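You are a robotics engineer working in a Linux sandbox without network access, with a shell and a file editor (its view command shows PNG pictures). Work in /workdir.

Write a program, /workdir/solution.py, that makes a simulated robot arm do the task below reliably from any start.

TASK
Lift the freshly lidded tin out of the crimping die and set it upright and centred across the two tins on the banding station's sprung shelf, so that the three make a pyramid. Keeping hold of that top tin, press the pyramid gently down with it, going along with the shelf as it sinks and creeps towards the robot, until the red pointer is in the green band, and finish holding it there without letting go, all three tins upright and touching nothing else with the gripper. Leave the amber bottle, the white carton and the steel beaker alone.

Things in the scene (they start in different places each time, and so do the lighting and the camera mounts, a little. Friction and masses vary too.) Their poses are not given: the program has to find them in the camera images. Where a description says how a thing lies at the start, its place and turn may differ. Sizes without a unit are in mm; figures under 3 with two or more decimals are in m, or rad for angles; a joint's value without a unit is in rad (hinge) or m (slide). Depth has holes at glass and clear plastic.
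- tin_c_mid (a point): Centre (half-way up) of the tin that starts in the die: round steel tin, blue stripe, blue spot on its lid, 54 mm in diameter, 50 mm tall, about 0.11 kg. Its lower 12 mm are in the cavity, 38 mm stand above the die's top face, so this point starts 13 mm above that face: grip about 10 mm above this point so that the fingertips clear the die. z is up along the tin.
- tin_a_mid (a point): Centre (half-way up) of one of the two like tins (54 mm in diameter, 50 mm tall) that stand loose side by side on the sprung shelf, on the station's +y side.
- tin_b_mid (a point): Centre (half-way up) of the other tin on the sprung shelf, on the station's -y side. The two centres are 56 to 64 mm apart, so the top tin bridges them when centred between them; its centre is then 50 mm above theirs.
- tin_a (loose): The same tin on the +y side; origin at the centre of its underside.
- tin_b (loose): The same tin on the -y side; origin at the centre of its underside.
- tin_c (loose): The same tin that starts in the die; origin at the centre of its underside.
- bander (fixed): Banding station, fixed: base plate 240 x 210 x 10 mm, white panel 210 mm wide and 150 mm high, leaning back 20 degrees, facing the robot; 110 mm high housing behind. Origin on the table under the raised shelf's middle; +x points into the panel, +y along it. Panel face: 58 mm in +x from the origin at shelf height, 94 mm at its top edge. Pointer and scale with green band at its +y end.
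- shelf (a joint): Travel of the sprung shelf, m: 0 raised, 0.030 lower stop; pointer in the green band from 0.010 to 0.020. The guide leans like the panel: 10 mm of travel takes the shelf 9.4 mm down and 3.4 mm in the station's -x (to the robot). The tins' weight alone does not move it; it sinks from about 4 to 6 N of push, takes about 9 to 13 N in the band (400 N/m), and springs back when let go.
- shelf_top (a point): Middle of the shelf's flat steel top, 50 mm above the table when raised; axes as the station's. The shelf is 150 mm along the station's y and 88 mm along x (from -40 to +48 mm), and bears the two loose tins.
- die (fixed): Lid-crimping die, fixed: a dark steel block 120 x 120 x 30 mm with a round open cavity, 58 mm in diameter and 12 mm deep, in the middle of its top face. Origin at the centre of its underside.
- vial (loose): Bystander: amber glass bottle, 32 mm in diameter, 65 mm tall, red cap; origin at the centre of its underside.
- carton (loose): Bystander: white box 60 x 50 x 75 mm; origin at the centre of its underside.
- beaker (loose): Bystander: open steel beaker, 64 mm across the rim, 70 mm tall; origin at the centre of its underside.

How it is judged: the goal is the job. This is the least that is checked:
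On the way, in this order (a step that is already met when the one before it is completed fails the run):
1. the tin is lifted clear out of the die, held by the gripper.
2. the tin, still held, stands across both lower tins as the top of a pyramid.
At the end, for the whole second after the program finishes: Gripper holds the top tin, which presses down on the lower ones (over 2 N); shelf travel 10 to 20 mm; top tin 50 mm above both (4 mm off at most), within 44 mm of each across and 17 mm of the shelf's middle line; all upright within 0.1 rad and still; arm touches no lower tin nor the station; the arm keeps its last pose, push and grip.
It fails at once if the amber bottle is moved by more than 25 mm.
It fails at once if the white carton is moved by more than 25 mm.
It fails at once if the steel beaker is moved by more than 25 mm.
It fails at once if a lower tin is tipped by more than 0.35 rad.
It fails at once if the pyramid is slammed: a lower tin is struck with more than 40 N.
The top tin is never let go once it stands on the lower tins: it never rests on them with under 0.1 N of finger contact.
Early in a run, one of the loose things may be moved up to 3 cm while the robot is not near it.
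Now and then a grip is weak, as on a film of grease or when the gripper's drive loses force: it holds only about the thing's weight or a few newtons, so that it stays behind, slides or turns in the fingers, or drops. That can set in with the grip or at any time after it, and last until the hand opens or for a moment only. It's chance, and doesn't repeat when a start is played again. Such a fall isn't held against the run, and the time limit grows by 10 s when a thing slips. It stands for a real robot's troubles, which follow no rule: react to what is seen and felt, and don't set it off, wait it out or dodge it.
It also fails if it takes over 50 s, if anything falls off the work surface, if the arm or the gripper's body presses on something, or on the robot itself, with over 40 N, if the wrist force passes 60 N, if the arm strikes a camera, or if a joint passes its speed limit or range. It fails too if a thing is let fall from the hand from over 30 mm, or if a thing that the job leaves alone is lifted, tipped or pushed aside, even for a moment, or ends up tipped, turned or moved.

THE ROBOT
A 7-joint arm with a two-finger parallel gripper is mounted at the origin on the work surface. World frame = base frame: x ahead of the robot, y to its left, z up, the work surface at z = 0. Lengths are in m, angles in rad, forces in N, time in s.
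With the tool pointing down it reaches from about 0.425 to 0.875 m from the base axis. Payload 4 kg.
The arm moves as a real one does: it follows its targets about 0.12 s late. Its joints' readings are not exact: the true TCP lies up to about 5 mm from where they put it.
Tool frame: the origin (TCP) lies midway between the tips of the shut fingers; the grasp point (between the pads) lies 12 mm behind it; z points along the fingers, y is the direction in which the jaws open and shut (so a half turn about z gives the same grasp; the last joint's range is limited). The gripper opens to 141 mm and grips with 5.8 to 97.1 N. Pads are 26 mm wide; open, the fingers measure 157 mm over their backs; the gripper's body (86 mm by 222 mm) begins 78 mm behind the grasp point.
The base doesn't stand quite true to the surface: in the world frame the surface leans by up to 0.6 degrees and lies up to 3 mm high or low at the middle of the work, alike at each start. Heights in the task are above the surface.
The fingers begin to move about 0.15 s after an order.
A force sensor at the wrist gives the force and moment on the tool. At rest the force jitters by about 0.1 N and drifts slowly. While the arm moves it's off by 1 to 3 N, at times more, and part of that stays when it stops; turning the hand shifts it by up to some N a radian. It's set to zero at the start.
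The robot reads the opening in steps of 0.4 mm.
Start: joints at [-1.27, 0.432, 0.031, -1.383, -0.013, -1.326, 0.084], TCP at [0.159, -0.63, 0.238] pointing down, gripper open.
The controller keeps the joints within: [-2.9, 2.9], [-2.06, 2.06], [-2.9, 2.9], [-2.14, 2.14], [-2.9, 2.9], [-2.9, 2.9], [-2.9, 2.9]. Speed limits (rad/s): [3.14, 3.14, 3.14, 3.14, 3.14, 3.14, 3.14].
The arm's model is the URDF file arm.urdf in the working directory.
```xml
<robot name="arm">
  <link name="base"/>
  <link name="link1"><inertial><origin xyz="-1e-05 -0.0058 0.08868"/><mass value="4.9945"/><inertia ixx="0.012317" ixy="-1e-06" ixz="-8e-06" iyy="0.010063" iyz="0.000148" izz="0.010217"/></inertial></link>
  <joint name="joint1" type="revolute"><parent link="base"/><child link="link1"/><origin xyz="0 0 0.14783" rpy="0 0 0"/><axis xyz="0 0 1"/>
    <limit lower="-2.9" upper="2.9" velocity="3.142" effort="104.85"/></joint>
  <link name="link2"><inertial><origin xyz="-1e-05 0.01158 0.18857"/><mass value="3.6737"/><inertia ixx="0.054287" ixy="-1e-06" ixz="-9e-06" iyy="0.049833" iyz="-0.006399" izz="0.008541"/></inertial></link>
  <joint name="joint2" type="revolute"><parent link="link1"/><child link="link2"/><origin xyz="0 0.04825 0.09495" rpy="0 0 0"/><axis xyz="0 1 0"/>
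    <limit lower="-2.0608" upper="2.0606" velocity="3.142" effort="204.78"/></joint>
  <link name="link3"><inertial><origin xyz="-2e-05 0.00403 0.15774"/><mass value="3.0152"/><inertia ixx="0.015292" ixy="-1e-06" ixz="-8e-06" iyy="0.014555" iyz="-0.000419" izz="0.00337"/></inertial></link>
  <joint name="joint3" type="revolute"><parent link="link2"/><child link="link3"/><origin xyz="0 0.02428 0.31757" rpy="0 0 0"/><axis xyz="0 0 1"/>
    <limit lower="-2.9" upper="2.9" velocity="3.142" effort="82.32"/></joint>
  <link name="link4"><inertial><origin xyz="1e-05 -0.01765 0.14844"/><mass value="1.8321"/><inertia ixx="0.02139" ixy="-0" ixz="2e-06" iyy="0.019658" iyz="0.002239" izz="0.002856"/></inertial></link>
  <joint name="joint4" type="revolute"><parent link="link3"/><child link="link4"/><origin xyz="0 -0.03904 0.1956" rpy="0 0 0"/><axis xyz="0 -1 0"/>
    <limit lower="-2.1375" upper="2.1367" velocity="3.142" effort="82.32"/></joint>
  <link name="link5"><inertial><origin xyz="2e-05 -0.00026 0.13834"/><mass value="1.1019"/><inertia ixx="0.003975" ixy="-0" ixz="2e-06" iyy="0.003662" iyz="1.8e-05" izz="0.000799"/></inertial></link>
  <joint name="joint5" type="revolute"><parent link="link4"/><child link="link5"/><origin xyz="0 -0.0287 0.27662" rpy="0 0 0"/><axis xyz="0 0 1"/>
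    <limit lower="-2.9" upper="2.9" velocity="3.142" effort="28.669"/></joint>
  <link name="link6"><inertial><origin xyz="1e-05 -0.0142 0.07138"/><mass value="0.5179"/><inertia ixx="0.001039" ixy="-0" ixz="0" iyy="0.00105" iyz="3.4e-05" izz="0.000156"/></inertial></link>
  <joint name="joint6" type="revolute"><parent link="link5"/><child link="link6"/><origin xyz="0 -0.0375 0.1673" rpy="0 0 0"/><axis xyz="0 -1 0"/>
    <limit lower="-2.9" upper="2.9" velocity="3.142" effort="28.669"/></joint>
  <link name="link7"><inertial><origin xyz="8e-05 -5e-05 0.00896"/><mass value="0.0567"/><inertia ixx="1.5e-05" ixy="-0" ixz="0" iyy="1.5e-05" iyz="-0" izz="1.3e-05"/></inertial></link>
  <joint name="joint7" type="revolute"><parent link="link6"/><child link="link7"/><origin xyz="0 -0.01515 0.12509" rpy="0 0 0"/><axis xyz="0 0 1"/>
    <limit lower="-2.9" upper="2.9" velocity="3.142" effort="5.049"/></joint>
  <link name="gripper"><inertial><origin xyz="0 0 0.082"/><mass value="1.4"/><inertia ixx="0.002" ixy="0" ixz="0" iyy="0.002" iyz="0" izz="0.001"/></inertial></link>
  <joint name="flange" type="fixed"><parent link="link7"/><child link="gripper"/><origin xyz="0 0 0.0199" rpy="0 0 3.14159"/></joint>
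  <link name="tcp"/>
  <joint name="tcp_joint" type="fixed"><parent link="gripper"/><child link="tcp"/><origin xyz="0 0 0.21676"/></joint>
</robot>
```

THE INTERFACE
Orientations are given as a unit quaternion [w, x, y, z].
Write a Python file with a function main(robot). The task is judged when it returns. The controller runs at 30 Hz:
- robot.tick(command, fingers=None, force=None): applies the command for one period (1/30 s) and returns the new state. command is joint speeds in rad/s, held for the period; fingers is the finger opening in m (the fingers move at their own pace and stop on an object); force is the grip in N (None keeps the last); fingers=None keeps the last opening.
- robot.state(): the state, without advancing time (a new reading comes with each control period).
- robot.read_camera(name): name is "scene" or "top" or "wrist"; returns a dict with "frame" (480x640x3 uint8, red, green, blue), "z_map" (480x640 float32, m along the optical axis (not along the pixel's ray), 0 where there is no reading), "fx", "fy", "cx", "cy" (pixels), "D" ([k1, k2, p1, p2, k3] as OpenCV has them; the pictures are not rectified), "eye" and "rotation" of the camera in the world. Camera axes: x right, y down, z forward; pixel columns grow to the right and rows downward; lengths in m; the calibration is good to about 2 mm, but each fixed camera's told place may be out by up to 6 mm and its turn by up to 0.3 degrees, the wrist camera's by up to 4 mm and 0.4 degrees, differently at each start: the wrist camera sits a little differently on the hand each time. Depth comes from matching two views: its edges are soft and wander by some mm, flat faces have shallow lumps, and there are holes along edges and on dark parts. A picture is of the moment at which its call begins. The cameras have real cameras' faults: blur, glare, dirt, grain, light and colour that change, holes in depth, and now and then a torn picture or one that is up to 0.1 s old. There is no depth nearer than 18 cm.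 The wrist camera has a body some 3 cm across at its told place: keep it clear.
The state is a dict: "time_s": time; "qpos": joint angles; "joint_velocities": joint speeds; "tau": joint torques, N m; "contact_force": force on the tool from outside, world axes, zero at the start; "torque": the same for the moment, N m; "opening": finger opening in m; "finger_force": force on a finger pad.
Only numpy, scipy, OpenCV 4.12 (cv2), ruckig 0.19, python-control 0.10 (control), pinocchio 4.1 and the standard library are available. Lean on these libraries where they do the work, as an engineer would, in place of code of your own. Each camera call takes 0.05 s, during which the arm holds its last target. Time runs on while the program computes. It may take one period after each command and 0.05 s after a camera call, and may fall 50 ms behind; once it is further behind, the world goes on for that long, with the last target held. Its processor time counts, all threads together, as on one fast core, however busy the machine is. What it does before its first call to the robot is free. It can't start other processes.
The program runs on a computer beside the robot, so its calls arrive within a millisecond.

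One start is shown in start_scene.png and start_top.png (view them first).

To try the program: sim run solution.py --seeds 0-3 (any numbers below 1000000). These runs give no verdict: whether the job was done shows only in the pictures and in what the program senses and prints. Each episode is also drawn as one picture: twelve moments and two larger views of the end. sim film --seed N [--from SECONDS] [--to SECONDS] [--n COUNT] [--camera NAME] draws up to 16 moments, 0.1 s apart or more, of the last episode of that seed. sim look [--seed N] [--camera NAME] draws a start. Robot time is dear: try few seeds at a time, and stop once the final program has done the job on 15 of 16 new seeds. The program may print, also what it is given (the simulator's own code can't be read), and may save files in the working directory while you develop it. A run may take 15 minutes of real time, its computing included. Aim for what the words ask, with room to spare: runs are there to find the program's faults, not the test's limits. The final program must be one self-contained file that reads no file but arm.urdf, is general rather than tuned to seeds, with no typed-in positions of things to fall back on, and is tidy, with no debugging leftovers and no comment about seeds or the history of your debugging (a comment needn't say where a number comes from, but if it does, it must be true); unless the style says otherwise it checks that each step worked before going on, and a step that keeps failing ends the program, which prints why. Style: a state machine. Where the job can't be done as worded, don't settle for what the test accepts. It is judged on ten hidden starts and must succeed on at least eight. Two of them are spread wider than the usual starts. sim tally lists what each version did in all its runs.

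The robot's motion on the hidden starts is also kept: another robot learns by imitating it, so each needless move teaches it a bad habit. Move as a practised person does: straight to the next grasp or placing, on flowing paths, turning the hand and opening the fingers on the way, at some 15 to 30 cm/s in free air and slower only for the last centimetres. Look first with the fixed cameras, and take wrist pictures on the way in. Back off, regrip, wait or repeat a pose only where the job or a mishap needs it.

View /workdir/start_scene.png

View /workdir/start_top.png

```bash
cd /workdir; ls -la; sim --help; sim run --help; sim look --help; sim film --help; nproc; python -V
```

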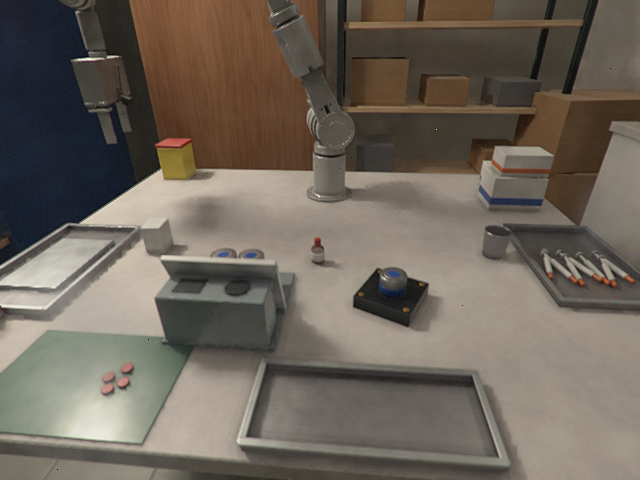

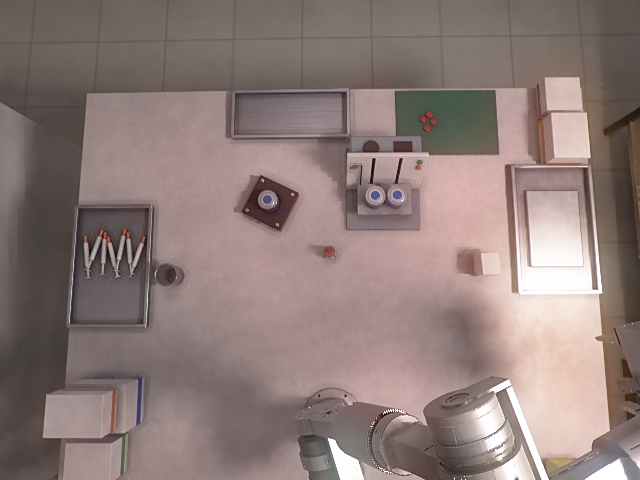

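```text
total 784
drwxr-xr-x  3 agent agent   4096 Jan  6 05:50 .
drwxr-xr-x 23 root  root    4096 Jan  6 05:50 ..
-rw-r--r--  1 agent agent   3473 Jan  1  1970 arm.urdf
drwxr-xr-x  2 agent agent   4096 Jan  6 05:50 pics
-rw-r--r--  1 agent agent 428473 Jan  1  1970 start_scene.png
-rw-r--r--  1 agent agent 352609 Jan  1  1970 start_top.png
usage: sim [-h] {run,look,film,tally} ...

positional arguments:
  {run,look,film,tally}

options:
  -h, --help            show this help message and exit
usage: sim run [-h] [--seeds SEEDS] [--film] program

positional arguments:
  program

options:
  -h, --help     show this help message and exit
  --seeds SEEDS
  --film
usage: sim look [-h] [--seed SEED] [--camera CAMERA]

options:
  -h, --help       show this help message and exit
  --seed SEED
  --camera CAMERA
usage: sim film [-h] [--seed SEED] [--from START] [--to STOP] [--n N]
                [--camera CAMERA]

options:
  -h, --help       show this help message and exit
  --seed SEED
  --from START
  --to STOP
  --n N
  --camera CAMERA
4
Python 3.13.15
```

```bash
cd /workdir; mkdir -p data; cat > cap.py <<'E'
import pickle,os,numpy as np
def main(robot):
    n=len(os.listdir('data'))
    d={c:robot.read_camera(c) for c in('top','scene','wrist')}
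    d['s']=robot.state()
    pickle.dump(d,open(f'data/s{n}.pkl','wb'))
    print(n,d['s'])
    for c in('top','scene','wrist'): print(c,{k:v for k,v in d[c].items() if k not in('frame','z_map')})
E
sim run cap.py --seeds 0-5; ls data pics
```

```text
seed 0: ran (1.45 s)
  peaks (forces smoothed over 0.04 s; joint_speed as a share of its limit): {'wrist_N': 0.14, 'joint_speed': 0.0}
  printed:
    0 {'time_s': 0.15, 'qpos': array([-1.26683509,  0.43249469,  0.03411433, -1.3881654 , -0.01334986,
           -1.32368024,  0.08589267]), 'joint_velocities': array([ 8.99060725e-04,  5.64926108e-04, -3.75767419e-05,  3.17746523e-04,
            1.57776875e-03,  1.20096876e-03,  7.32716156e-04]), 'tau': array([-4.05703555e-01, -4.40070175e+01, -2.11374034e+00,  1.47011234e+01,
           -1.61791549e+00, -1.45662346e-01, -2.29448879e-02]), 'contact_force': array([-0.06468313, -0.03337132, -0.0228213 ]), 'torque': array([-0.0067961 ,  0.00339722, -0.00250951]), 'finger_force': 0.0, 'opening': 0.1404}
    top {'fx': 431.4, 'fy': 430.9333333333333, 'cx': 329.1466666666667, 'cy': 240.1, 'D': array([-5.457e-02,  6.415e-02,  2.800e-04, -1.000e-05, -2.073e-02]), 'eye': array([ 0.30912602, -0.01014117,  1.20391379]), 'rotation': array([ 0.05136584, -0.70263765,  0.70789148, -0.05051276])}
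    scene {'fx': 366.35, 'fy': 366.46, 'cx': 321.98, 'cy': 233.03, 'D': array([-0.0326 ,  0.03686, -0.00016, -0.00024, -0.01284]), 'eye': array([1.20971899, 0.08392647, 0.52200475]), 'rotation': array([-0.33133433,  0.57880304,  0.65047709, -0.36343384])}
    wrist {'fx': 389.89, 'fy': 389.47, 'cx': 322.25, 'cy': 238.93, 'D': array([-5.504e-02,  6.295e-02, -9.800e-04,  9.000e-05, -2.065e-02]), 'eye': array([ 0.19969257, -0.70091248,  0.43262292]), 'rotation': array([-0.01500267, -0.12495997,  0.98385131,  0.12726554])}
seed 1: ran (1.45 s)
  peaks (forces smoothed over 0.04 s; joint_speed as a share of its limit): {'wrist_N': 0.14, 'joint_speed': 0.0}
  printed:
    0 {'time_s': 0.15, 'qpos': array([-1.26683305,  0.43249386,  0.03411258, -1.38815614, -0.01335084,
           -1.32368042,  0.08589038]), 'joint_velocities': array([-0.00023864,  0.00026501, -0.00015078, -0.00110088, -0.00013541,
            0.00053042,  0.00091533]), 'tau': array([-4.37977550e-01, -4.40062401e+01, -2.10114844e+00,  1.47153899e+01,
           -1.60589059e+00, -1.35241076e-01, -4.45278699e-03]), 'contact_force': array([-0.15179523,  0.01566245,  0.08106705]), 'torque': array([-0.00765214,  0.0073444 , -0.00672287]), 'finger_force': 0.0, 'opening': 0.1404}
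    top {'fx': 431.4, 'fy': 430.9333333333333, 'cx': 329.1466666666667, 'cy': 240.1, 'D': array([-5.457e-02,  6.415e-02,  2.800e-04, -1.000e-05, -2.073e-02]), 'eye': array([2.91559724e-01, 3.55914408e-04, 1.22496075e+00]), 'rotation': array([ 0.05614774, -0.69776044,  0.71223151, -0.05200064])}
    scene {'fx': 366.35, 'fy': 366.46, 'cx': 321.98, 'cy': 233.03, 'D': array([-0.0326 ,  0.03686, -0.00016, -0.00024, -0.01284]), 'eye': array([1.21262238, 0.06265037, 0.48356182]), 'rotation': array([-0.34822707,  0.58605875,  0.63338891, -0.36618512])}
    wrist {'fx': 389.89, 'fy': 389.47, 'cx': 322.25, 'cy': 238.93, 'D': array([-5.504e-02,  6.295e-02, -9.800e-04,  9.000e-05, -2.065e-02]), 'eye': array([ 0.19969336, -0.70091236,  0.43262203]), 'rotation': array([-0.01500267, -0.12495997,  0.98385131,  0.12726554])}
seed 2: ran (1.45 s)
  peaks (forces smoothed over 0.04 s; joint_speed as a share of its limit): {'wrist_N': 0.14, 'joint_speed': 0.0}
  printed:
    0 {'time_s': 0.15, 'qpos': array([-1.26682924,  0.43249584,  0.03411729, -1.38816545, -0.01335602,
           -1.32368771,  0.08589203]), 'joint_velocities': array([ 1.12264669e-03, -3.86438089e-04,  1.30468043e-03, -4.40148474e-04,
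            5.50048667e-05,  1.81682675e-03,  1.82625595e-03]), 'tau': array([-4.07487909e-01, -4.40297870e+01, -2.11330643e+00,  1.46984303e+01,
           -1.57534574e+00, -1.49675380e-01, -1.88521090e-05]), 'contact_force': array([-0.23275601, -0.16297069, -0.04366803]), 'torque': array([ 0.00046706,  0.00463288, -0.00564296]), 'finger_force': 0.0, 'opening': 0.1404}
    top {'fx': 431.4, 'fy': 430.9333333333333, 'cx': 329.1466666666667, 'cy': 240.1, 'D': array([-5.457e-02,  6.415e-02,  2.800e-04, -1.000e-05, -2.073e-02]), 'eye': array([0.30297379, 0.01729202, 1.23036359]), 'rotation': array([-0.04453713,  0.71078717, -0.69940053,  0.06030707])}
    scene {'fx': 366.35, 'fy': 366.46, 'cx': 321.98, 'cy': 233.03, 'D': array([-0.0326 ,  0.03686, -0.00016, -0.00024, -0.01284]), 'eye': array([1.22906795, 0.09013426, 0.50785149]), 'rotation': array([-0.32394634,  0.57861029,  0.64676798, -0.37677591])}
    wrist {'fx': 389.89, 'fy': 389.47, 'cx': 322.25, 'cy': 238.93, 'D': array([-5.504e-02,  6.295e-02, -9.800e-04,  9.000e-05, -2.065e-02]), 'eye': array([ 0.19969275, -0.70091307,  0.43262181]), 'rotation': array([-0.01500267, -0.12495997,  0.98385131,  0.12726554])}
seed 3: ran (1.45 s)
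  peaks (forces smoothed over 0.04 s; joint_speed as a share of its limit): {'wrist_N': 0.14, 'joint_speed': 0.0}
  printed:
    0 {'time_s': 0.15, 'qpos': array([-1.26683629,  0.43249745,  0.03411616, -1.38816177, -0.01334595,
           -1.32368054,  0.08588955]), 'joint_velocities': array([ 8.97158607e-04,  5.51149657e-04,  8.25025626e-04, -1.16099761e-04,
            6.07983190e-04,  1.57999010e-03, -2.76045575e-05]), 'tau': array([-3.79114110e-01, -4.39960221e+01, -2.07883704e+00,  1.47054021e+01,
           -1.58557271e+00, -1.65415228e-01, -1.68306788e-02]), 'contact_force': array([-0.29396084, -0.11925669, -0.04463047]), 'torque': array([-0.01159899,  0.00186281,  0.00510774]), 'finger_force': 0.0, 'opening': 0.1404}
    top {'fx': 431.4, 'fy': 430.9333333333333, 'cx': 329.1466666666667, 'cy': 240.1, 'D': array([-5.457e-02,  6.415e-02,  2.800e-04, -1.000e-05, -2.073e-02]), 'eye': array([3.16000930e-01, 4.90549568e-04, 1.23125100e+00]), 'rotation': array([-0.04617684,  0.71380819, -0.69781432,  0.03742643])}
    scene {'fx': 366.35, 'fy': 366.46, 'cx': 321.98, 'cy': 233.03, 'D': array([-0.0326 ,  0.03686, -0.00016, -0.00024, -0.01284]), 'eye': array([1.22828821, 0.07468906, 0.5090688 ]), 'rotation': array([-0.32999058,  0.5816681 ,  0.64531166, -0.36924421])}
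    wrist {'fx': 389.89, 'fy': 389.47, 'cx': 322.25, 'cy': 238.93, 'D': array([-5.504e-02,  6.295e-02, -9.800e-04,  9.000e-05, -2.065e-02]), 'eye': array([ 0.19969258, -0.70091293,  0.43262226]), 'rotation': array([-0.01500267, -0.12495997,  0.98385131,  0.12726554])}
seed 4: ran (1.45 s)
  peaks (forces smoothed over 0.04 s; joint_speed as a share of its limit): {'wrist_N': 0.14, 'joint_speed': 0.0}
  printed:
    1 {'time_s': 0.15, 'qpos': array([-1.26683147,  0.43249603,  0.03411092, -1.38816212, -0.01334946,
           -1.32368407,  0.08589664]), 'joint_velocities': array([-0.00030551,  0.0004543 ,  0.00023044, -0.0004447 ,  0.00037469,
           -0.00015099,  0.00104001]), 'tau': array([-4.18016556e-01, -4.39857244e+01, -2.12542804e+00,  1.46794605e+01,
           -1.60406575e+00, -1.53714998e-01,  3.94947969e-03]), 'contact_force': array([ 0.18689816, -0.19519561,  0.21091155]), 'torque': array([-0.01471737,  0.00856859, -0.00480681]), 'finger_force': 0.0, 'opening': 0.1404}
    top {'fx': 431.4, 'fy': 430.9333333333333, 'cx': 329.1466666666667, 'cy': 240.1, 'D': array([-5.457e-02,  6.415e-02,  2.800e-04, -1.000e-05, -2.073e-02]), 'eye': array([ 0.29260616, -0.01275906,  1.22830563]), 'rotation': array([-0.06139115,  0.70866624, -0.70120144,  0.04837181])}
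    scene {'fx': 366.35, 'fy': 366.46, 'cx': 321.98, 'cy': 233.03, 'D': array([-0.0326 ,  0.03686, -0.00016, -0.00024, -0.01284]), 'eye': array([1.22586046, 0.09977308, 0.50879211]), 'rotation': array([-0.33910946,  0.57952909,  0.63772973, -0.37742761])}
    wrist {'fx': 389.89, 'fy': 389.47, 'cx': 322.25, 'cy': 238.93, 'D': array([-5.504e-02,  6.295e-02, -9.800e-04,  9.000e-05, -2.065e-02]), 'eye': array([ 0.19969393, -0.70091193,  0.4326219 ]), 'rotation': array([-0.01500267, -0.12495997,  0.98385131,  0.12726554])}
seed 5: ran (1.45 s)
  peaks (forces smoothed over 0.04 s; joint_speed as a share of its limit): {'wrist_N': 0.14, 'joint_speed': 0.0}
  printed:
    1 {'time_s': 0.15, 'qpos': array([-1.26683293,  0.43249351,  0.03411556, -1.38816045, -0.01335257,
           -1.32368135,  0.08589376]), 'joint_velocities': array([ 0.00116296,  0.00125918, -0.00035129, -0.00050886,  0.00045634,
            0.00026825,  0.00018778]), 'tau': array([-3.91966996e-01, -4.40100799e+01, -2.12547024e+00,  1.46967176e+01,
           -1.60773554e+00, -1.42247060e-01,  2.26846170e-02]), 'contact_force': array([-0.12420448, -0.24713854,  0.10369868]), 'torque': array([-0.00173091,  0.00296229, -0.00068007]), 'finger_force': 0.0, 'opening': 0.1404}
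    top {'fx': 431.4, 'fy': 430.9333333333333, 'cx': 329.1466666666667, 'cy': 240.1, 'D': array([-5.457e-02,  6.415e-02,  2.800e-04, -1.000e-05, -2.073e-02]), 'eye': array([0.3015385 , 0.01223092, 1.21609351]), 'rotation': array([ 0.04432779, -0.69996722,  0.7107137 , -0.05446997])}
    scene {'fx': 366.35, 'fy': 366.46, 'cx': 321.98, 'cy': 233.03, 'D': array([-0.0326 ,  0.03686, -0.00016, -0.00024, -0.01284]), 'eye': array([1.21609114, 0.07177231, 0.50785296]), 'rotation': array([-0.33985787,  0.57254987,  0.64993668, -0.36642268])}
    wrist {'fx': 389.89, 'fy': 389.47, 'cx': 322.25, 'cy': 238.93, 'D': array([-5.504e-02,  6.295e-02, -9.800e-04,  9.000e-05, -2.065e-02]), 'eye': array([ 0.19969219, -0.70091325,  0.43262232]), 'rotation': array([-0.01500267, -0.12495997,  0.98385131,  0.12726554])}
6 run
data:
s0.pkl
s1.pkl

pics:
```

```bash
cd /workdir; rm data/*; cat > cap.py <<'E'
import pickle,os,numpy as np
def main(robot):
    d={c:robot.read_camera(c) for c in('top','scene','wrist')}
    d['s']=robot.state()
    n='%05d'%(abs(d['top']['eye'][0]*1e7)%1e5)
    pickle.dump(d,open(f'data/s{n}.pkl','wb'))
    print(n)
E
sim run cap.py --seeds 0-11 | grep -A1 printed | grep -v -e printed -e '--' | xargs; ls data pics
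python - <<'E'
import pickle,glob,cv2,numpy as np
fs=sorted(glob.glob('data/s*.pkl'))
ims=[]
for f in fs:
    d=pickle.load(open(f,'rb'));im=d['top']['frame'][60:360,120:540,::-1].copy()
    cv2.putText(im,f[6:11],(5,20),0,.6,(0,255,0),1);ims.append(im)
cv2.imwrite('m.png',np.vstack([np.hstack(ims[i:i+4]) for i in range(0,12,4)]))
d=pickle.load(open(fs[0],'rb'))
z=d['top']['z_map']
a=cv2.resize(d['top']['frame'][100:300,200:470,::-1],None,fx=3,fy=3,interpolation=cv2.INTER_CUBIC)
b=cv2.resize(cv2.applyColorMap(np.clip((z[100:300,200:470]-1.05)/.25*255,0,255).astype('u1'),cv2.COLORMAP_JET),None,fx=3,fy=3,interpolation=0)
cv2.imwrite('m2.png',np.vstack([np.hstack([a,b]),cv2.copyMakeBorder(d['wrist']['frame'][...,::-1],0,0,0,980,0)]))
E
```

View /workdir/m.png

View /workdir/m2.png

```text
91260 15597 29737 60009 26061 15384 86982 84018 35242 19121 83369 84911
data:
s15384.pkl
s15597.pkl
s19121.pkl
s26061.pkl
s29737.pkl
s35242.pkl
s60009.pkl
s83369.pkl
s84018.pkl
s84911.pkl
s86982.pkl
s91260.pkl

pics:
```

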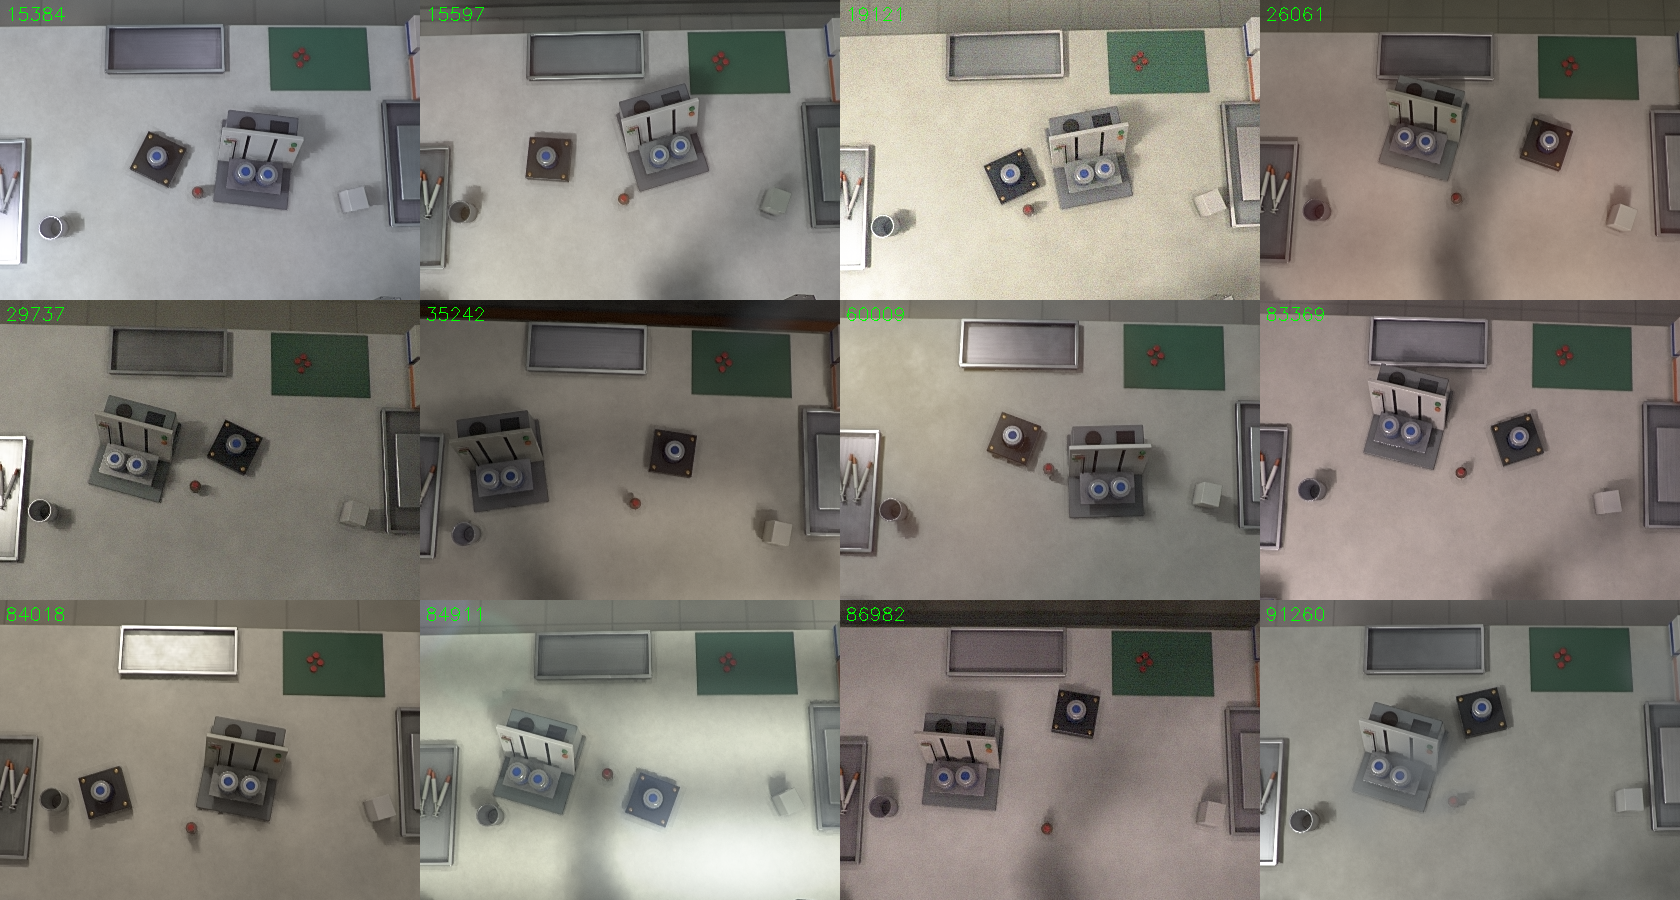

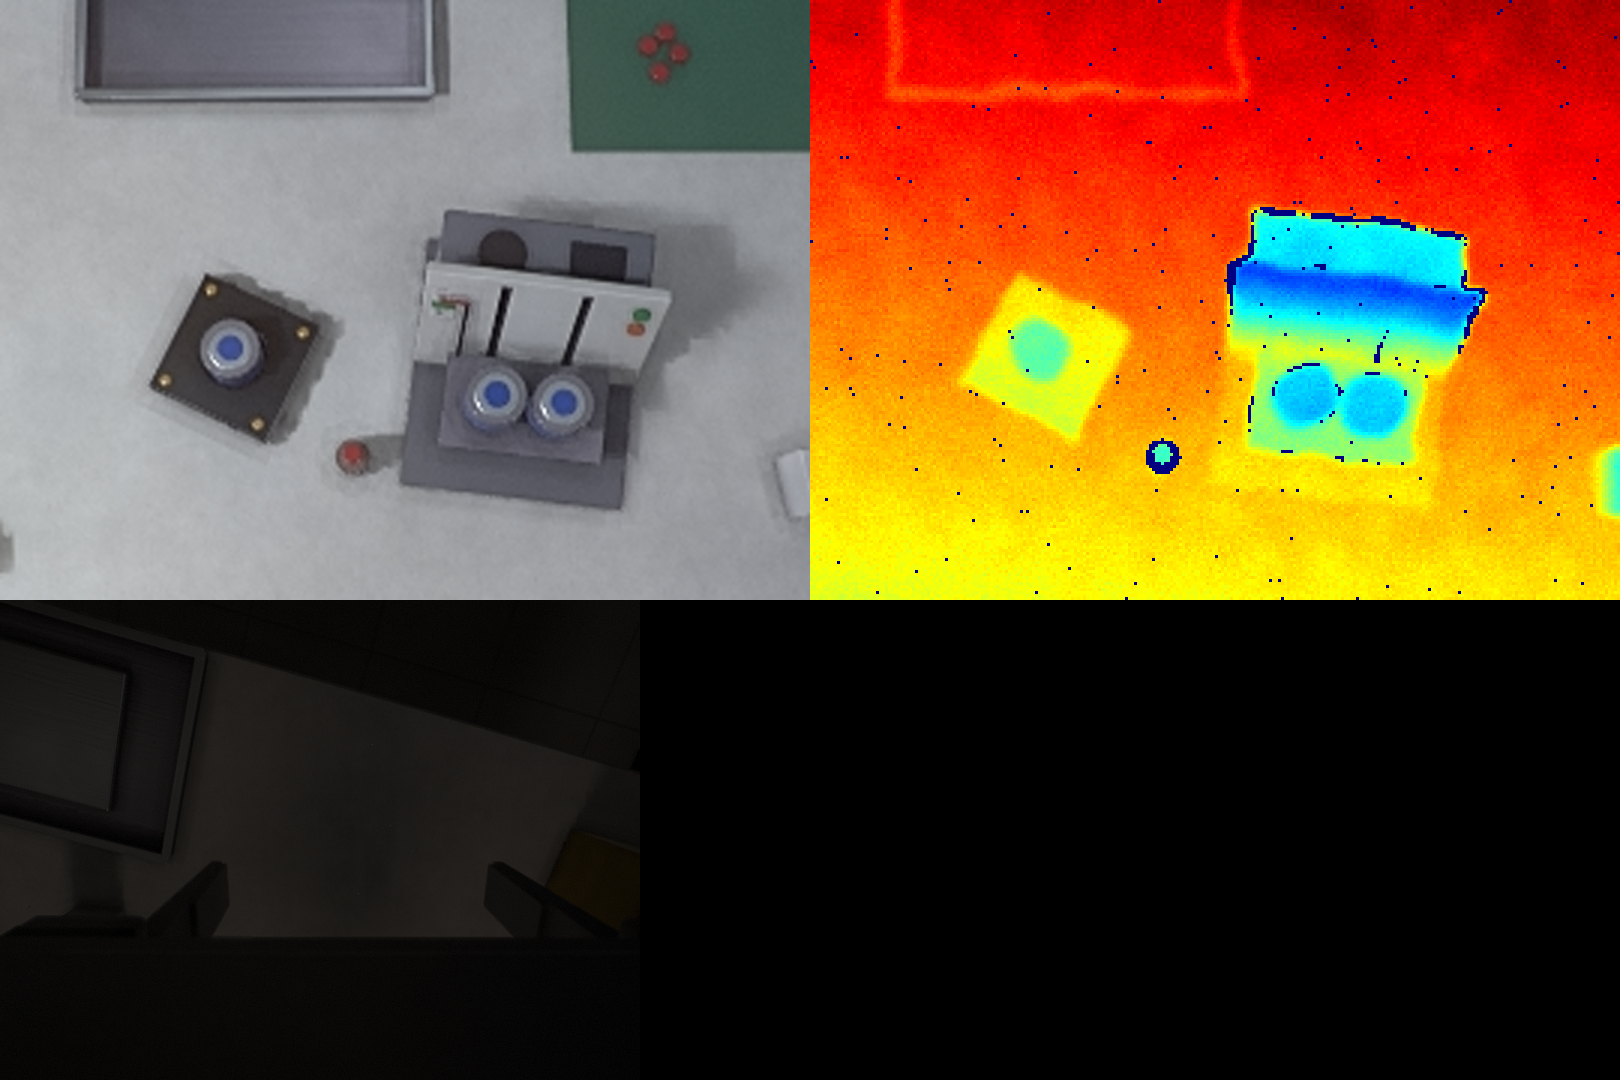

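```bash
cd /workdir; cat > an0.py <<'E'
import pickle,glob,cv2,numpy as np,pinocchio as pin
from scipy.spatial.transform import Rotation as Ro
np.set_printoptions(precision=4,suppress=True,linewidth=160)
m=pin.buildModelFromUrdf('arm.urdf');D=m.createData();fid=m.getFrameId('tcp')
fs=sorted(glob.glob('data/s*.pkl'))
d=pickle.load(open(fs[0],'rb'))
pin.framesForwardKinematics(m,D,d['s']['qpos']);T=D.oMf[fid];print(T)
R=Ro.from_quat(d['wrist']['rotation'],scalar_first=True).as_matrix()
print(T.rotation.T@(d['wrist']['eye']-T.translation),'\n',T.rotation.T@R)
ims=[];w=[]
for f in fs:
    d=pickle.load(open(f,'rb'));c=d['top']
    K=np.array([[c['fx'],0,c['cx']],[0,c['fy'],c['cy']],[0,0,1]])
    uv=np.stack(np.meshgrid(np.arange(640.),np.arange(480.)),-1).reshape(-1,1,2)
    r=cv2.undistortPoints(uv,K,c['D']).reshape(480,640,2);r=np.dstack([r,np.ones((480,640))])
    R=Ro.from_quat(c['rotation'],scalar_first=True).as_matrix()
    P=(r*c['z_map'][...,None])@R.T+c['eye']
    ok=(c['z_map']>0)&(abs(P[...,2])<.02)&(P[...,0]>.3)&(P[...,0]<.85)&(abs(P[...,1])<.45)
    p=P[ok]
    for i in range(3):
        A=np.c_[p[:,:2]-[.6,0],np.ones(len(p))];co=np.linalg.lstsq(A,p[:,2],rcond=None)[0];e=p[:,2]-A@co;p=p[abs(e)<2*e.std()]
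    im=cv2.GaussianBlur(c['frame'].astype('f4'),(0,0),1)
    b=(im[...,2]-im[...,0])/(im[...,2]+im[...,0]+20)
    dog=cv2.GaussianBlur(b,(0,0),2)-cv2.GaussianBlur(b,(0,0),6)
    pk=np.argwhere((dog==cv2.dilate(dog,np.ones((11,11))))&(dog>.03)&(P[...,0]>.3)&(P[...,0]<.9)&(abs(P[...,1])<.5))
    print(f,co,e.std())
    for v,u in pk: print('   ',u,v,round(float(dog[v,u]),3),np.median(P[v-3:v+4,u-3:u+4].reshape(-1,3),0))
    fr=d['wrist']['frame'];w.append(np.clip(fr[200:380,100:560,::-1]*(90/fr.mean()),0,255).astype('u1'));print(fr.mean())
cv2.imwrite('m.png',np.vstack([np.hstack(w[i:i+3]) for i in range(0,12,3)]))
E
python an0.py
```

View /workdir/m.png

```text
  R =
    0.24968   -0.968328 0.000453061
  -0.968325   -0.249678  0.00280463
-0.00260269 -0.00113897   -0.999996
  p = 0.162989 -0.62798 0.236251

[ 0.0793 -0.0176 -0.1966] 
 [[ 0.     -0.9678 -0.2517]
 [ 1.      0.0003 -0.0011]
 [ 0.0011 -0.2517  0.9678]]
data/s15384.pkl [0.0045 0.0028 0.0001] 0.002592075838017427
    414 107 0.05 [ 0.8725 -0.2683  0.0017]
    430 110 0.053 [ 0.8621 -0.3149  0.0031]
    411 122 0.054 [ 0.825  -0.2568  0.0014]
    428 125 0.051 [ 0.8158 -0.3071  0.0002]
    276 215 0.185 [0.5341 0.1374 0.0675]
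    365 231 0.199 [ 0.4814 -0.0996  0.0997]
    387 234 0.192 [ 0.4729 -0.1574  0.0984]
16.235647786458333
data/s15597.pkl [0.0053 0.0083 0.0047] 0.002664769336763794
    413 111 0.052 [ 0.8699 -0.2554  0.0036]
    429 114 0.058 [ 0.8581 -0.303   0.0036]
    411 126 0.056 [ 0.8202 -0.2457  0.0069]
    427 130 0.051 [ 0.8081 -0.2948  0.0027]
    380 205 0.186 [ 0.5563 -0.1323  0.1025]
    359 214 0.183 [ 0.5334 -0.0755  0.1023]
    245 215 0.193 [0.5437 0.2338 0.0738]
    375 216 0.03 [ 0.5324 -0.1205  0.077 ]
16.056817491319446
data/s19121.pkl [0.0061 0.0029 0.0042] 0.0026759469106252794
    422 107 0.048 [ 0.8923 -0.2943  0.0063]
    393 108 0.03 [ 0.8896 -0.2059  0.008 ]
    412 111 0.05 [ 0.8794 -0.264   0.0062]
    480 111 0.033 [ 0.8744 -0.4701  0.0062]
    410 126 0.049 [ 0.8307 -0.255   0.007 ]
    483 126 0.036 [ 0.8258 -0.4744  0.007 ]
    428 128 0.045 [ 0.8236 -0.3081  0.0083]
    416 135 0.039 [ 0.8016 -0.27    0.0084]
    484 146 0.041 [ 0.7639 -0.4742  0.0053]
    394 148 0.045 [ 0.7625 -0.2021  0.0079]
    443 148 0.034 [ 0.7598 -0.3491  0.0062]
    419 149 0.034 [ 0.7579 -0.2767  0.0077]
    460 149 0.043 [ 0.7555 -0.3996  0.0059]
    294 219 0.038 [0.5498 0.0959 0.0329]
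    303 226 0.034 [0.5284 0.0705 0.0355]
    385 228 0.175 [ 0.5044 -0.151   0.103 ]
    275 232 0.042 [0.5138 0.1498 0.034 ]
    290 233 0.168 [0.5023 0.1039 0.0739]
    364 233 0.177 [ 0.492  -0.0946  0.1055]
    311 236 0.033 [0.4995 0.0486 0.0345]
    294 245 0.051 [0.4755 0.0968 0.0335]
    289 256 0.038 [0.4451 0.1115 0.0309]
    619 479 0.041 [-0.4588 -1.2168 -0.7318]
97.1815212673611
data/s26061.pkl [ 0.0039  0.0036 -0.0038] 0.0027607817554225677
    423 115 0.052 [ 0.8714 -0.2685  0.0002]
    439 119 0.055 [ 0.8595 -0.317  -0.0019]
    420 130 0.056 [ 0.8227 -0.2576  0.0008]
    437 134 0.054 [ 0.8121 -0.3098 -0.0027]
    264 196 0.16 [0.5902 0.1878 0.0944]
    409 199 0.158 [ 0.5921 -0.2099  0.065 ]
    285 201 0.173 [0.5755 0.1297 0.0978]
    405 210 0.045 [ 0.5671 -0.2024  0.0378]
93.58822048611111
data/s29737.pkl [0.0091 0.004  0.0103] 0.0024842907229512116
    417 111 0.053 [ 0.8837 -0.268   0.0142]
    431 116 0.059 [ 0.8695 -0.3103  0.015 ]
    411 126 0.05 [ 0.8356 -0.2489  0.0146]
    429 131 0.058 [ 0.8218 -0.3037  0.0116]
    396 150 0.041 [ 0.7587 -0.2032  0.0132]
    347 192 0.034 [ 0.6149 -0.057   0.0399]
    370 198 0.032 [ 0.6045 -0.1221  0.0413]
    356 203 0.196 [ 0.5794 -0.0793  0.0782]
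    67 207 0.034 [0.303  0.0173 1.2304]
    365 214 0.036 [ 0.5549 -0.1043  0.0448]
    352 215 0.045 [ 0.549  -0.0672  0.0675]
    234 218 0.171 [0.5253 0.2456 0.1105]
    256 224 0.193 [0.5103 0.1872 0.1097]
    613 368 0.083 [0.303  0.0173 1.2304]
    619 391 0.11 [0.303  0.0173 1.2304]
91.23729926215277
data/s35242.pkl [0.0058 0.0035 0.001 ] 0.002686992405121687
    202 64 0.069 [ 1.3655  0.5721 -0.6356]
    275 67 0.069 [ 1.3503  0.2231 -0.5996]
    374 71 0.067 [0.3235 0.0088 1.221 ]
    393 71 0.067 [0.3235 0.0088 1.221 ]
    81 78 0.07 [0.3235 0.0088 1.221 ]
    101 79 0.068 [0.3235 0.0088 1.221 ]
    138 80 0.07 [0.3235 0.0088 1.221 ]
    212 83 0.069 [0.3235 0.0088 1.221 ]
    314 86 0.079 [0.3235 0.0088 1.221 ]
    367 88 0.07 [0.3235 0.0088 1.221 ]
    381 88 0.072 [0.3235 0.0088 1.221 ]
    417 111 0.049 [ 0.877  -0.272   0.0028]
    432 115 0.053 [ 0.8651 -0.3166  0.0039]
    414 126 0.055 [ 0.8288 -0.2619  0.0041]
    430 130 0.055 [ 0.8179 -0.3102  0.0031]
    374 210 0.163 [ 0.5575 -0.1364  0.068 ]
    210 235 0.187 [0.4722 0.296  0.103 ]
    188 238 0.19 [0.4631 0.3535 0.1014]
    200 245 0.031 [0.4491 0.3312 0.069 ]
    618 328 0.033 [ 0.2712 -0.581   0.3879]
    612 373 0.071 [0.3235 0.0088 1.221 ]
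    122 411 0.085 [0.0083 0.5166 0.0421]
    615 418 0.066 [0.3235 0.0088 1.221 ]
86.57648763020833
data/s60009.pkl [ 0.0049 -0.0012  0.0048] 0.0026930917388017076
    429 104 0.054 [ 0.8771 -0.271   0.0073]
    444 108 0.059 [ 0.8649 -0.3155  0.0075]
    634 115 0.03 [0.316  0.0005 1.2313]
    426 119 0.055 [ 0.8286 -0.2616  0.0088]
    442 124 0.059 [ 0.8148 -0.3084  0.0106]
    292 195 0.144 [0.5764 0.1213 0.0719]
    400 246 0.199 [ 0.4384 -0.1706  0.1039]
    378 249 0.196 [ 0.4291 -0.1128  0.1031]
    40 466 0.04 [0.316  0.0005 1.2313]
52.40725151909722
data/s83369.pkl [0.0047 0.0071 0.    ] 0.0027408442163838398
    418 104 0.054 [ 0.8738 -0.2688  0.0034]
    433 108 0.059 [ 0.8636 -0.3142  0.0021]
    414 119 0.057 [ 0.827  -0.2563  0.0042]
    430 124 0.055 [ 0.8146 -0.3059 -0.0006]
    397 142 0.037 [ 0.755  -0.2063  0.002 ]
    487 146 0.037 [ 0.7519 -0.4764 -0.001 ]
    249 185 0.195 [0.5915 0.2063 0.0993]
    270 191 0.191 [0.5749 0.1483 0.104 ]
    255 196 0.034 [0.5673 0.1934 0.0672]
    379 196 0.192 [ 0.5769 -0.1471  0.0659]
    373 207 0.055 [ 0.5515 -0.1344  0.0302]
    163 251 0.033 [0.4113 0.4481 0.0466]
100.36003146701388
data/s84018.pkl [0.008  0.0021 0.005 ] 0.002594192546025001
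    428 111 0.052 [ 0.8746 -0.2656  0.0086]
    444 115 0.056 [ 0.8637 -0.3137  0.007 ]
    425 126 0.056 [ 0.8273 -0.2571  0.009 ]
    442 130 0.055 [ 0.8151 -0.3065  0.0083]
    348 241 0.207 [ 0.4621 -0.0351  0.1035]
    370 245 0.212 [ 0.4532 -0.0921  0.1035]
    220 250 0.196 [0.4333 0.3061 0.0711]
    229 258 0.04 [0.4156 0.2874 0.0376]
65.17728407118055
data/s84911.pkl [0.0018 0.0029 0.0037] 0.002729015618113668
    421 111 0.03 [ 0.8703 -0.2665  0.0051]
    436 115 0.033 [ 0.8569 -0.312   0.0051]
    418 126 0.032 [ 0.8226 -0.2555  0.0044]
    434 130 0.032 [ 0.8104 -0.3037  0.0024]
    493 149 0.034 [ 0.7492 -0.4775  0.0038]
    216 231 0.182 [0.4907 0.315  0.1051]
    237 239 0.178 [0.4685 0.258  0.1045]
    349 240 0.032 [ 0.4735 -0.043   0.0333]
    352 258 0.104 [ 0.4184 -0.0493  0.0733]
100.56342556423611
data/s86982.pkl [ 0.0064 -0.0007  0.0012] 0.0026413475229322904
    418 111 0.05 [ 0.876  -0.2703  0.0041]
    432 114 0.061 [ 0.8657 -0.3114  0.0065]
    414 126 0.063 [ 0.8288 -0.2577  0.0038]
    430 131 0.059 [ 0.8132 -0.3044  0.0062]
    398 150 0.033 [ 0.7538 -0.2097  0.003 ]
    365 157 0.036 [ 0.7222 -0.1105  0.0299]
    356 169 0.194 [ 0.674  -0.0826  0.0708]
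    364 179 0.035 [ 0.6561 -0.1075  0.0337]
    351 181 0.073 [ 0.6497 -0.0706  0.0343]
    234 189 0.033 [0.6042 0.2411 0.112 ]
    245 236 0.211 [0.4806 0.2091 0.1018]
    223 237 0.22 [0.4776 0.268  0.0978]
    628 402 0.082 [ 0.3287 -0.0138  1.2185]
95.2628125
data/s91260.pkl [0.0049 0.0046 0.0019] 0.002621207777402686
    415 107 0.047 [ 0.8786 -0.266   0.0052]
    431 111 0.054 [ 0.8682 -0.3138  0.004 ]
    412 122 0.054 [ 0.8338 -0.2566  0.0014]
    429 126 0.053 [ 0.8201 -0.3051  0.0053]
    341 167 0.19 [ 0.6746 -0.0432  0.0707]
    340 180 0.072 [ 0.6474 -0.0408  0.039 ]
    238 225 0.171 [0.5101 0.2267 0.1046]
    259 235 0.097 [0.4838 0.1721 0.1026]
    626 368 0.044 [ 0.3091 -0.0101  1.2039]
126.93304796006944
```

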